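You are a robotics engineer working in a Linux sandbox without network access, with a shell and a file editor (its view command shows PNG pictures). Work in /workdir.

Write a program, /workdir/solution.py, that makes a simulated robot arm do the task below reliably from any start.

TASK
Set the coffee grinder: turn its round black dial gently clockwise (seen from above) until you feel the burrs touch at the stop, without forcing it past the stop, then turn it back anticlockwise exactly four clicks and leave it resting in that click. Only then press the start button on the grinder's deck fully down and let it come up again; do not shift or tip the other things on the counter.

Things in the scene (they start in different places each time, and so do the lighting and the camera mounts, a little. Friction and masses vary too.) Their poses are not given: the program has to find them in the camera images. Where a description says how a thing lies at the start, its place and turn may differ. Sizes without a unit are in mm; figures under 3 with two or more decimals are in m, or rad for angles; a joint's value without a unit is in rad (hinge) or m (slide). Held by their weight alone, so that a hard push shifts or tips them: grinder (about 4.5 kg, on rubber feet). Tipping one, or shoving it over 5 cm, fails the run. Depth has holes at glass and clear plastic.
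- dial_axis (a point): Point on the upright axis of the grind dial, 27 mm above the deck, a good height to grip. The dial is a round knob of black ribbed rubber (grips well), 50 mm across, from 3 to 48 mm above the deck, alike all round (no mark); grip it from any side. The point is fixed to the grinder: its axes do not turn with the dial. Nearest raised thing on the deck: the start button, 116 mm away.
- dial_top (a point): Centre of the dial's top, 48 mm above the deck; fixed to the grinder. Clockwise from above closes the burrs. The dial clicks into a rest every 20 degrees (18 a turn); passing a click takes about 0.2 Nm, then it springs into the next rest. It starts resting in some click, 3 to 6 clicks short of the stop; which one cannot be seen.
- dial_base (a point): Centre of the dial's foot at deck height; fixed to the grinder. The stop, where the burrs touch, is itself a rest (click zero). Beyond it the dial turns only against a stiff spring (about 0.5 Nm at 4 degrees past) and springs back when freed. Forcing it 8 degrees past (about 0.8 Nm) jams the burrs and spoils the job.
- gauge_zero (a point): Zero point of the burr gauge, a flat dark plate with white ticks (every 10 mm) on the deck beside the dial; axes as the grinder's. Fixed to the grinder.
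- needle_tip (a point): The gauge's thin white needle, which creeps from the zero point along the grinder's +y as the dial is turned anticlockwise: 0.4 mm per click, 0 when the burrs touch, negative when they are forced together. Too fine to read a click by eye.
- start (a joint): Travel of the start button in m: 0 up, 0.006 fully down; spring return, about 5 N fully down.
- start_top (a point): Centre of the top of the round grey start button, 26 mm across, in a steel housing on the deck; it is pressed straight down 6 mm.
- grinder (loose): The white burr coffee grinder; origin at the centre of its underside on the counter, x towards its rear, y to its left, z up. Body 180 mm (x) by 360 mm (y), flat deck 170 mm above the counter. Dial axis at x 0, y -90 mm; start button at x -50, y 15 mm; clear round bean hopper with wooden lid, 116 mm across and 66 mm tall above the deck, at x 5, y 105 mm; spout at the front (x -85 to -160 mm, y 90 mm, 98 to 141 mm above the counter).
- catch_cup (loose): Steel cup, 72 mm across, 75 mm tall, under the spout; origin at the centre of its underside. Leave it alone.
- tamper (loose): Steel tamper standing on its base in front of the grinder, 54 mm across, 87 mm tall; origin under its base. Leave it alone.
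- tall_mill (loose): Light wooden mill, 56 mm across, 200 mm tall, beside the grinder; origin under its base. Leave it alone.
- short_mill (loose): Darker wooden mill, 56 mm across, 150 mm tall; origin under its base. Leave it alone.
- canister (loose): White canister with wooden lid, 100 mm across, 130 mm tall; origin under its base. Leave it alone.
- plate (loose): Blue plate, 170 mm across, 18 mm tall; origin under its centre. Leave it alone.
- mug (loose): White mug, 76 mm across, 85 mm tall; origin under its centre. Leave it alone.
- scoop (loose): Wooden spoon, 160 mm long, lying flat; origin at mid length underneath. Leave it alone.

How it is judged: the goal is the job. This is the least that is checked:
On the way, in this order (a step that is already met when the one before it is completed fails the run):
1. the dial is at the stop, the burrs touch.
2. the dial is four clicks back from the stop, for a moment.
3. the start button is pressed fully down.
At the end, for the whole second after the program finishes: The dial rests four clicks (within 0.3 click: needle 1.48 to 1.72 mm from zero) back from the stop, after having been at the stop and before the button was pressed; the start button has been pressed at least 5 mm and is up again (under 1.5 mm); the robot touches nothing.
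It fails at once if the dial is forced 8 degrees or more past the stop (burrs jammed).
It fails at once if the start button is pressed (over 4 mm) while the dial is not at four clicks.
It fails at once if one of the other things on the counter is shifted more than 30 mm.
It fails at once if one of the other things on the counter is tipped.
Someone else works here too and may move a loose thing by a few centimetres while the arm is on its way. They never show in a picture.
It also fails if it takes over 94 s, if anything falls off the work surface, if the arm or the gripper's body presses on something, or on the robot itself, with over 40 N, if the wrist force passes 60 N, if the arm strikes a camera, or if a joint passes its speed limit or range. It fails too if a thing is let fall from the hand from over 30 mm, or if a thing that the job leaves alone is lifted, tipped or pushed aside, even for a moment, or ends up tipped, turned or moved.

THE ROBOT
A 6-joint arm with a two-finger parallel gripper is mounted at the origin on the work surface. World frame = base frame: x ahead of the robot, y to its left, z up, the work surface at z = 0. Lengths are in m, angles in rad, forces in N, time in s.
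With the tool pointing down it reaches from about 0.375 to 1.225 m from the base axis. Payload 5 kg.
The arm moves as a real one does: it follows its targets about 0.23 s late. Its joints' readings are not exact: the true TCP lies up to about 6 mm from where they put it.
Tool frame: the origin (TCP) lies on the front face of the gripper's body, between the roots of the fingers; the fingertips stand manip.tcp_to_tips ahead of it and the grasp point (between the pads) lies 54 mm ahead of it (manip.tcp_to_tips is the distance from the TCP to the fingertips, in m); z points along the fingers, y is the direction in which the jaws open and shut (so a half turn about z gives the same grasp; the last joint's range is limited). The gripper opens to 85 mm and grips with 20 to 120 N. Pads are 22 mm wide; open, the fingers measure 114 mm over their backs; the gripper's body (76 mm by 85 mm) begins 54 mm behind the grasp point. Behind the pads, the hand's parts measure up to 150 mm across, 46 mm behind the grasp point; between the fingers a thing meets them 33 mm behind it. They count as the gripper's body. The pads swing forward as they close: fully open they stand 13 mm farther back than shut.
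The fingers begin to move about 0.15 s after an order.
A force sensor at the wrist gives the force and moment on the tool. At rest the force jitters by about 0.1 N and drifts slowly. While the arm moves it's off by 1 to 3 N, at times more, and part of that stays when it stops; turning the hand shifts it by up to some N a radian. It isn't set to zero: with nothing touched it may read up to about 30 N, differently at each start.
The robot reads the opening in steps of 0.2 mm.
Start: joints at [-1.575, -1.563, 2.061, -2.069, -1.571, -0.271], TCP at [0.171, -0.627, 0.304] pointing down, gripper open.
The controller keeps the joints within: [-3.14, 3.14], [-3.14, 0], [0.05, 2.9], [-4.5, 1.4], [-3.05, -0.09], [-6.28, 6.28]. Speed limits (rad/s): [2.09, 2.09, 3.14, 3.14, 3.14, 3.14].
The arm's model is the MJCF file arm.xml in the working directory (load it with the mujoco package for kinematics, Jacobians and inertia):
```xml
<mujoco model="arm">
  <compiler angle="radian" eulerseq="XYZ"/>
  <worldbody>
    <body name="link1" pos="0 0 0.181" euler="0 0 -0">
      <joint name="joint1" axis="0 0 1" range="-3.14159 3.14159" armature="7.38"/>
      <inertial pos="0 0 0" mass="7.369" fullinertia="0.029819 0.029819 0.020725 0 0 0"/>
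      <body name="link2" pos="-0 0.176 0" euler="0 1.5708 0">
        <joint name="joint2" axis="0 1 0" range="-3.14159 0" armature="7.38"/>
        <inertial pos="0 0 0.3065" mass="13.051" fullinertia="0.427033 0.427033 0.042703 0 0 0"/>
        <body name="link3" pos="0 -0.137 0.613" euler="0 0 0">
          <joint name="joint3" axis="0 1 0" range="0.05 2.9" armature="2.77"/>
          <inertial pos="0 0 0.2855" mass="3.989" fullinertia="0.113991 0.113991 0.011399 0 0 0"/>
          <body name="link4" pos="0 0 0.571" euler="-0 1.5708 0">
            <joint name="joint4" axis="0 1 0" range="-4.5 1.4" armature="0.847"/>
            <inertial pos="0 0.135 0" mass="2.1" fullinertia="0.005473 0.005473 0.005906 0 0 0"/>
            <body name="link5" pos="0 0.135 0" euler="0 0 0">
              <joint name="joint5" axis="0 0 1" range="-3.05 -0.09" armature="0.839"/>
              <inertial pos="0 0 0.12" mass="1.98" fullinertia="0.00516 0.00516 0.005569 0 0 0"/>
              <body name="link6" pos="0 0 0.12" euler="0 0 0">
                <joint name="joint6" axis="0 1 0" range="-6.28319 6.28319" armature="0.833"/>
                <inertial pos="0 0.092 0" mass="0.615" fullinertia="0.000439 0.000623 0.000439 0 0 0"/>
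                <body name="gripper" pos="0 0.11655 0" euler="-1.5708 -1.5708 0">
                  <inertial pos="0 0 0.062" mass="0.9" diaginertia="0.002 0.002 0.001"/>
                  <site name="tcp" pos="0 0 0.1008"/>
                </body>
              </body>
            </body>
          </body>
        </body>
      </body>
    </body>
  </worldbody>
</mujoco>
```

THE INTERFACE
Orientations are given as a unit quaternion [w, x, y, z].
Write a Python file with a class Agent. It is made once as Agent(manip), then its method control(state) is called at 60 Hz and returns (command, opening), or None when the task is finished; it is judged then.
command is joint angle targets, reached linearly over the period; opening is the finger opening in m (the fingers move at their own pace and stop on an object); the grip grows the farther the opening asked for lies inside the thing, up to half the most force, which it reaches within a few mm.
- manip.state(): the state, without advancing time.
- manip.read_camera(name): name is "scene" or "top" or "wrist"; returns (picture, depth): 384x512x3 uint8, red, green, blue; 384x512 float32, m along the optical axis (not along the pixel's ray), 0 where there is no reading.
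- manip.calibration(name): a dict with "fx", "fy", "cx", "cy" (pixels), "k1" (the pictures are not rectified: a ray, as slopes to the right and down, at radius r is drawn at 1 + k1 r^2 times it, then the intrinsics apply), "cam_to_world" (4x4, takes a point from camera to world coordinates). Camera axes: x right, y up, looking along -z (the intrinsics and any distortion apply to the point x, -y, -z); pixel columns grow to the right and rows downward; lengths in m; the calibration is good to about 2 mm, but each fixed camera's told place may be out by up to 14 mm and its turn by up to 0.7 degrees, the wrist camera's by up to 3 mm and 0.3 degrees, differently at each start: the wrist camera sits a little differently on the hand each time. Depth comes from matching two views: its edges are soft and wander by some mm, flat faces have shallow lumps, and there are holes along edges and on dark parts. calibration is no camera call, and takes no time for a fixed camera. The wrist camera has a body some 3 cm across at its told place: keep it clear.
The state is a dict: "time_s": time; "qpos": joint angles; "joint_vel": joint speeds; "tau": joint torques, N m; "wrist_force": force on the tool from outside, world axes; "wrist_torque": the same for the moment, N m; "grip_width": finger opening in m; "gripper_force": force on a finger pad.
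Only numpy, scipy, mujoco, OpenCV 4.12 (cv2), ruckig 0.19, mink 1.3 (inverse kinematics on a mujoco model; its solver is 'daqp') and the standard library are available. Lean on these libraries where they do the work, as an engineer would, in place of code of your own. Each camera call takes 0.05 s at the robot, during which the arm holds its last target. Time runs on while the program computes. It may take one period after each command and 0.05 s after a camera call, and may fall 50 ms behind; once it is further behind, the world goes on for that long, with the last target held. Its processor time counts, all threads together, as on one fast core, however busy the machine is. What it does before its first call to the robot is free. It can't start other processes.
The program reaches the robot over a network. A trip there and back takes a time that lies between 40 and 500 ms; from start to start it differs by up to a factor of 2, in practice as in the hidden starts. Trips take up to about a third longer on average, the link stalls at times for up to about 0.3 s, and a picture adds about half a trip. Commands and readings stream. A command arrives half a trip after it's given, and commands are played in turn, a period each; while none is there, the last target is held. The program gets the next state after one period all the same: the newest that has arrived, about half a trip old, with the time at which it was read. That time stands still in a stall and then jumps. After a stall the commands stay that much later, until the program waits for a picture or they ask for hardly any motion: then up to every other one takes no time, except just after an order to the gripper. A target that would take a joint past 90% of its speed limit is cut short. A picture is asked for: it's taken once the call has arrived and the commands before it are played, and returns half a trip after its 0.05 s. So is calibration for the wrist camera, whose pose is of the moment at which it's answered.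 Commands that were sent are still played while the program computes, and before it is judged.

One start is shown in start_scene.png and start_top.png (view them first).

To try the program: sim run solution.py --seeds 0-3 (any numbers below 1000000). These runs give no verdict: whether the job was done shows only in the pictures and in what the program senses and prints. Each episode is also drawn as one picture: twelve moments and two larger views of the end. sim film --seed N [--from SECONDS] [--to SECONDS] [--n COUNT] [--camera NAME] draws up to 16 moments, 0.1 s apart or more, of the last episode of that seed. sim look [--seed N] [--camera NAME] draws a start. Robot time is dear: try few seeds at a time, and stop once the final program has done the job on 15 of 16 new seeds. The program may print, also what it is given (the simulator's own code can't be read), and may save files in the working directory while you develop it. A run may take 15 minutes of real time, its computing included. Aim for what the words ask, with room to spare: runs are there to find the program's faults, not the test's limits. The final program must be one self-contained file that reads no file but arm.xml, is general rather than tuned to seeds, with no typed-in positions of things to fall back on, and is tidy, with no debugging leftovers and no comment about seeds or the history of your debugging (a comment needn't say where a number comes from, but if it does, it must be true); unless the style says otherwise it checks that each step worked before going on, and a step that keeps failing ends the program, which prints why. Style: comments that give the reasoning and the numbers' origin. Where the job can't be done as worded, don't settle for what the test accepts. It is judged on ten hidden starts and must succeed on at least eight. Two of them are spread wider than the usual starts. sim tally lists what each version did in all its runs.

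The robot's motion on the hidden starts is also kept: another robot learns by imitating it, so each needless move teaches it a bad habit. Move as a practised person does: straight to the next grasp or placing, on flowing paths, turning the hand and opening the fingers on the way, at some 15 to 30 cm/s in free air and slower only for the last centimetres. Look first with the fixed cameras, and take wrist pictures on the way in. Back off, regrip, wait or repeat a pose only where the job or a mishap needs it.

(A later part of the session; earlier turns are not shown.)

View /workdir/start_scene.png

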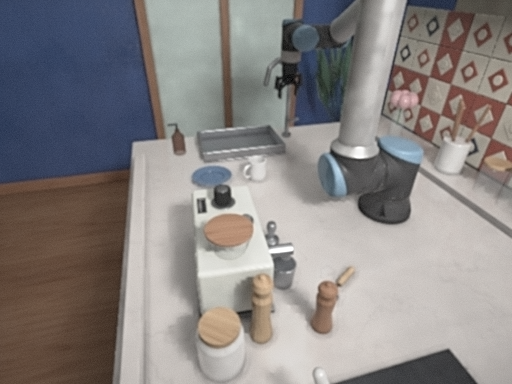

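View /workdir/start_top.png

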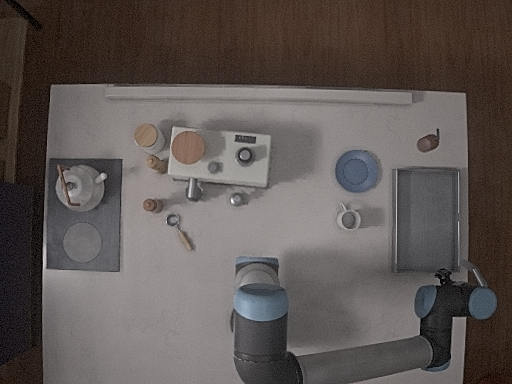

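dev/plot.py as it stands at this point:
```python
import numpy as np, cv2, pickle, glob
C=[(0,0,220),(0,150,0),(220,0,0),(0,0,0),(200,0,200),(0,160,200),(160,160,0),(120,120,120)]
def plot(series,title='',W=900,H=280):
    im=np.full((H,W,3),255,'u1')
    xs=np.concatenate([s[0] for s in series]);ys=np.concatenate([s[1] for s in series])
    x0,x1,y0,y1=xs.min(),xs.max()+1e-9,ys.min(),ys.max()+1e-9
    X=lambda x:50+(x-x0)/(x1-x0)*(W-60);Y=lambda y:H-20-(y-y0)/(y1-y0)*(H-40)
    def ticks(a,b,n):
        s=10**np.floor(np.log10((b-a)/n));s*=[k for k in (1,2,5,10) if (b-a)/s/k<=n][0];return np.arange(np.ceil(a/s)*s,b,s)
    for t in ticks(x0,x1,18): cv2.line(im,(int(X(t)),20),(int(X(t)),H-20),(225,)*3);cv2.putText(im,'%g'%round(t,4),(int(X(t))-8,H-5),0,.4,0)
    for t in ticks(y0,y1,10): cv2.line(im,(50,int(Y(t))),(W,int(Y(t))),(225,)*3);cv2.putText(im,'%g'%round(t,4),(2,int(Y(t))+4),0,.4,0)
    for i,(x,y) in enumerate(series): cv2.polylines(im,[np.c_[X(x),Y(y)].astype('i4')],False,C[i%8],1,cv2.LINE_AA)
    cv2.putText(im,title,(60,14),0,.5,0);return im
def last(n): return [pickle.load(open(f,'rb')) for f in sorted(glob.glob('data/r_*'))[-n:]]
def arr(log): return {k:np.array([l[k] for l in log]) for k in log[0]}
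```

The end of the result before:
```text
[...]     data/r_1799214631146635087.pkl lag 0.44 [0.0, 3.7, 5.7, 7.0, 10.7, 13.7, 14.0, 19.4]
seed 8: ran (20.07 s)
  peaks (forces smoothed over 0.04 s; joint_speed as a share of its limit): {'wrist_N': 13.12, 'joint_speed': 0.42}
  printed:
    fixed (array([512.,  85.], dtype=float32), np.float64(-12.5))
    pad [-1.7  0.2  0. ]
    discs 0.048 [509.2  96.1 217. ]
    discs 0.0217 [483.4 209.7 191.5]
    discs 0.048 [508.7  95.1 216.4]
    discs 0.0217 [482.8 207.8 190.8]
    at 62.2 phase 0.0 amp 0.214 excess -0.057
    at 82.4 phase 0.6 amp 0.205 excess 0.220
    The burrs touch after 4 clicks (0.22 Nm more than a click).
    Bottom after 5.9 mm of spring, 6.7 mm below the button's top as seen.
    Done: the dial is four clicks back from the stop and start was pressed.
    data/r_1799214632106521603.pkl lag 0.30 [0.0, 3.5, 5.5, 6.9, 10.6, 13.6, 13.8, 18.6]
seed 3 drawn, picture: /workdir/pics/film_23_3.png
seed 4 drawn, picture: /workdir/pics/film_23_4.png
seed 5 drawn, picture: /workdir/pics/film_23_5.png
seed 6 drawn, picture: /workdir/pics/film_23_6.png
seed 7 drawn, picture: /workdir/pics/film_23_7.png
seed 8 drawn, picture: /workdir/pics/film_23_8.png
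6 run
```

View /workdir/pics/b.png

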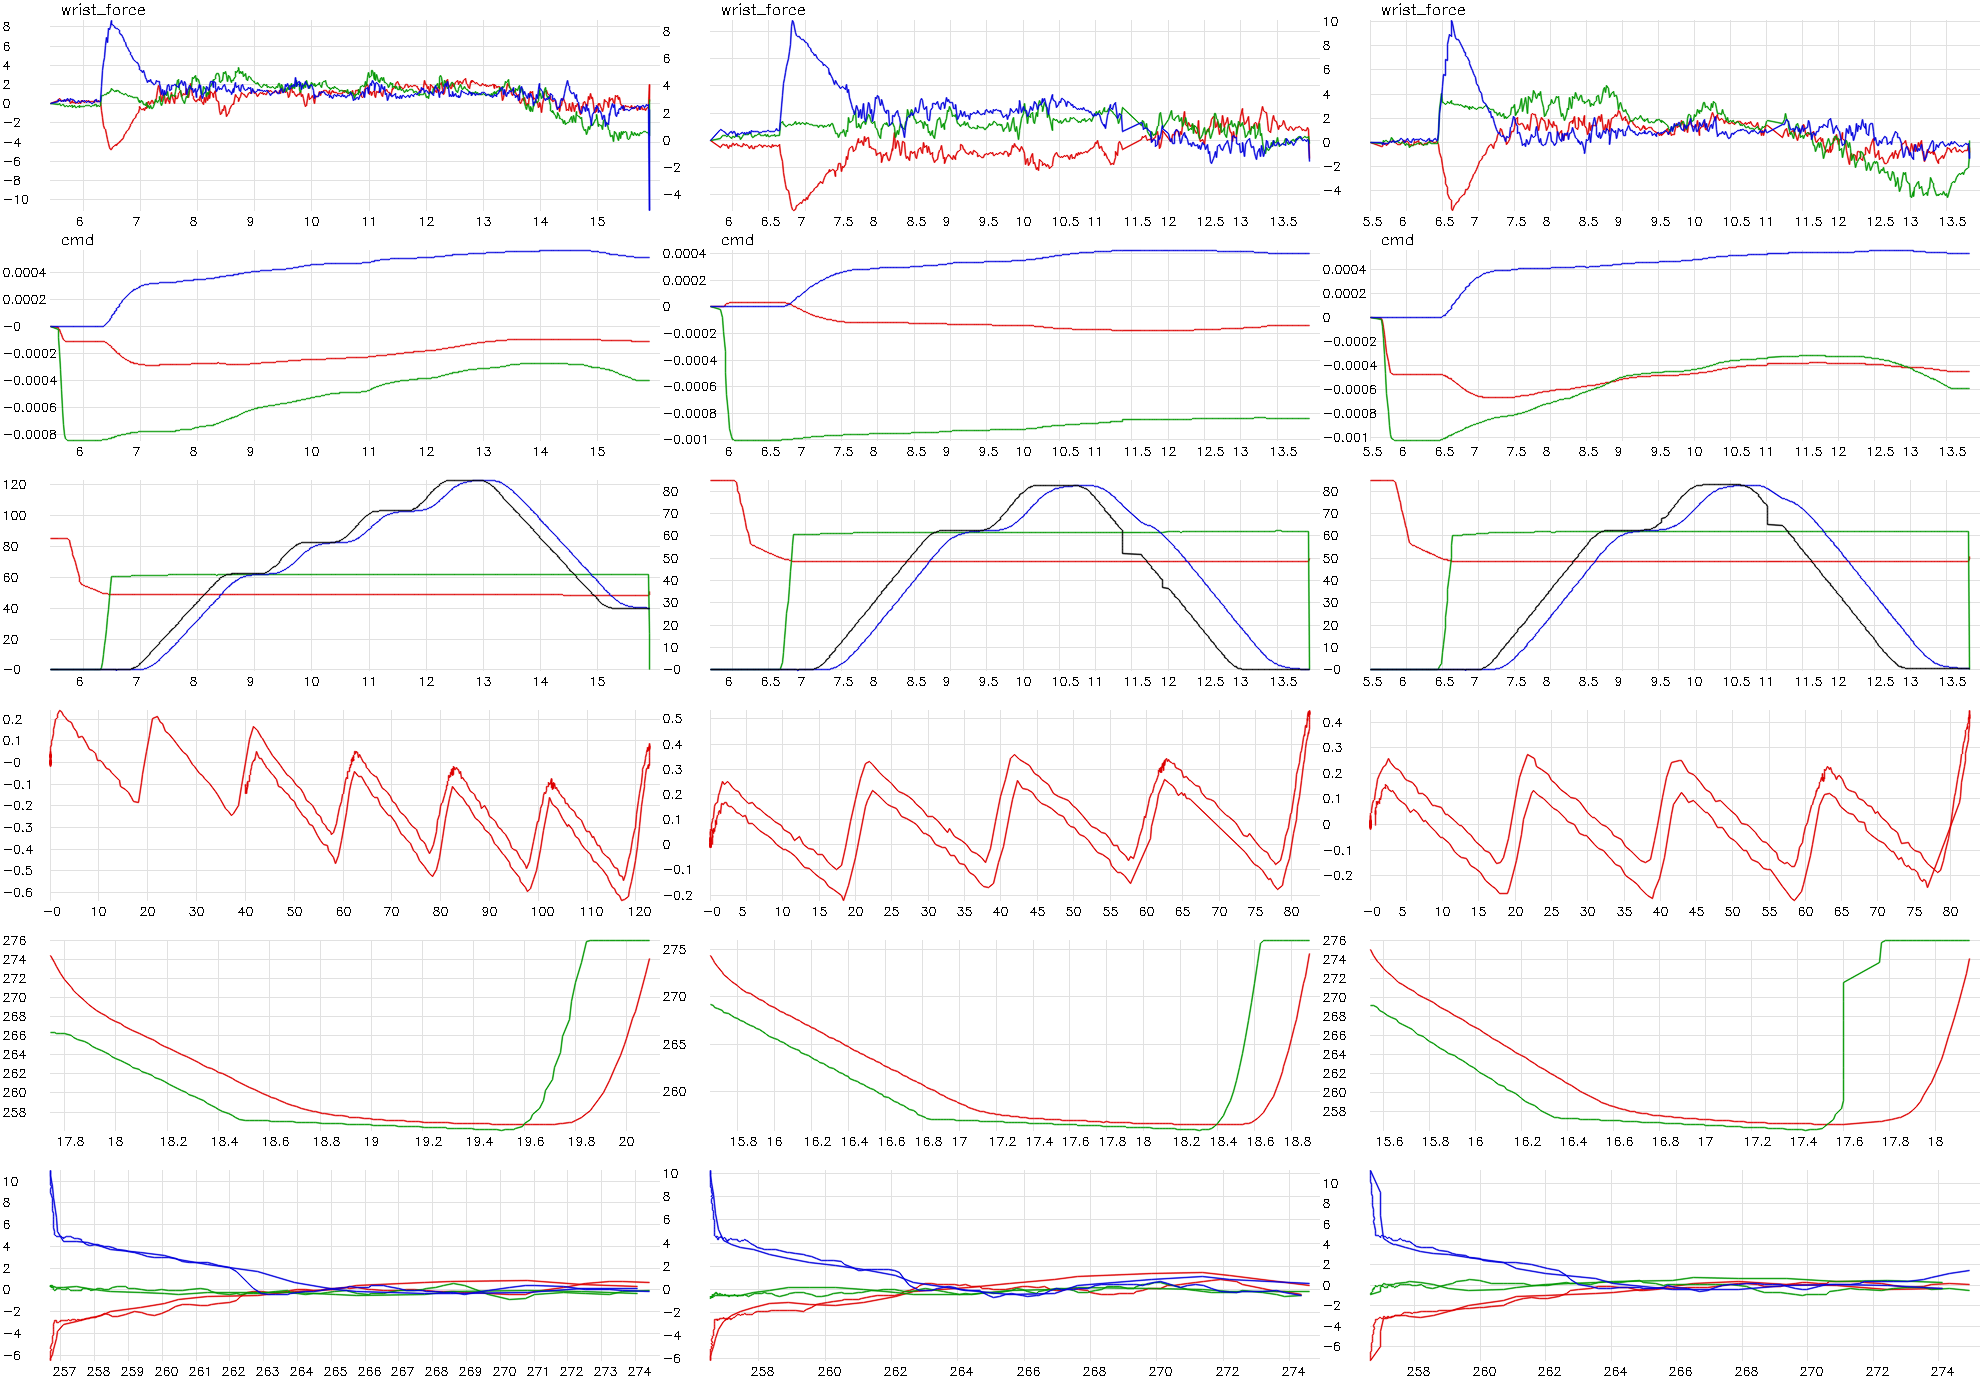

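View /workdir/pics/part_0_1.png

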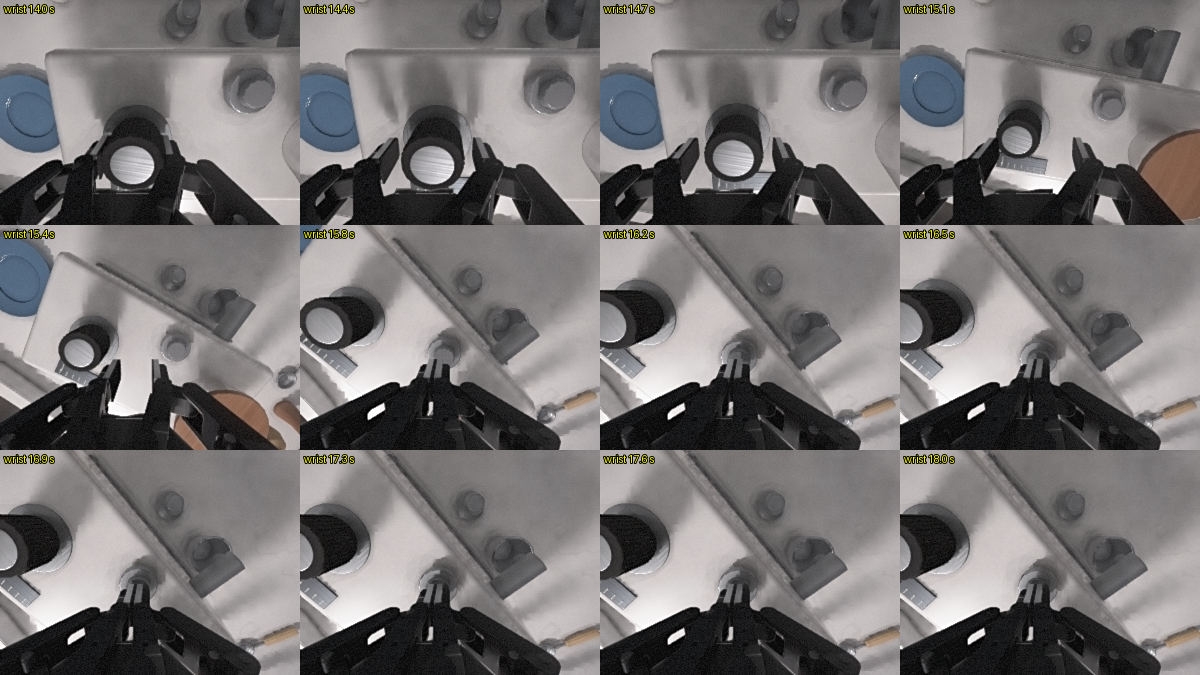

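```bash
cd /workdir; cat > dev/an.py <<'E'
from plot import *
from scipy.optimize import least_squares
np.set_printoptions(suppress=True,precision=3,linewidth=200)
S=[];o=[]
for log,_ in last(9):
    a=arr([l for l in log if l['tag'] in('turn_to_stop','turn_back')]);t,i=np.unique(a['time_s'],return_index=True);z=a['cmd'][0,3];a={k:v[i] for k,v in a.items()}
    th=np.degrees(z-a['pose'][:,3]);M=a['wrist_torque'][:,2];w=np.degrees(a['joint_vel'][:,5]);stop=20*round(th.max()/20)
    def res(p,full=False):
        x=th+p[1]*w-p[0];u=th/60
        A=np.c_[np.interp(x,[-p[2],p[2]],[-1,1],period=20),np.maximum(x-stop,0),np.tanh(w/.5),w/40,u**0,u,u**2,u**3]
        k=np.linalg.lstsq(A,M,rcond=None)[0]
        return k if full else A@k-M
    r=least_squares(res,[0,.01,2.3]);print('phase,delay,flank',r.x,'amp,stop,fric,visc',res(r.x,1)[:4],'rms',r.fun.std().round(3),'max past',round(th.max()-stop-r.x[0],1))
    cw=a['tag']=='turn_to_stop';s=[]
    for k in range(20,stop+1,20):
        m=cw&(th>k-8)&(th<k+5);s.append((th[m]-k,M[m]-M[cw&(th>k-8)&(th<k-3)].mean()))
    o.append(plot(s,'',640,400))
cv2.imwrite('pics/a.png',np.vstack([np.hstack(o[i:i+3]) for i in(0,3,6)]))
E
python dev/an.py
```

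View /workdir/pics/a.png

```text
phase,delay,flank [0.084 0.012 1.952] amp,stop,fric,visc [0.213 0.088 0.014 0.037] rms 0.014 max past 2.6
phase,delay,flank [0.348 0.011 1.902] amp,stop,fric,visc [0.213 0.094 0.015 0.035] rms 0.016 max past 2.7
phase,delay,flank [0.399 0.011 1.965] amp,stop,fric,visc [0.216 0.088 0.018 0.034] rms 0.016 max past 2.7
phase,delay,flank [0.054 0.01  1.875] amp,stop,fric,visc [0.207 0.1   0.017 0.042] rms 0.015 max past 2.4
phase,delay,flank [0.01  0.011 1.905] amp,stop,fric,visc [0.213 0.088 0.02  0.042] rms 0.016 max past 2.9
phase,delay,flank [0.248 0.011 1.836] amp,stop,fric,visc [0.204 0.102 0.013 0.045] rms 0.017 max past 2.5
phase,delay,flank [0.019 0.011 2.011] amp,stop,fric,visc [0.216 0.085 0.021 0.042] rms 0.016 max past 2.9
phase,delay,flank [0.075 0.01  1.861] amp,stop,fric,visc [0.208 0.1   0.021 0.036] rms 0.015 max past 2.4
phase,delay,flank [0.318 0.01  1.854] amp,stop,fric,visc [0.205 0.108 0.02  0.046] rms 0.018 max past 2.4
```

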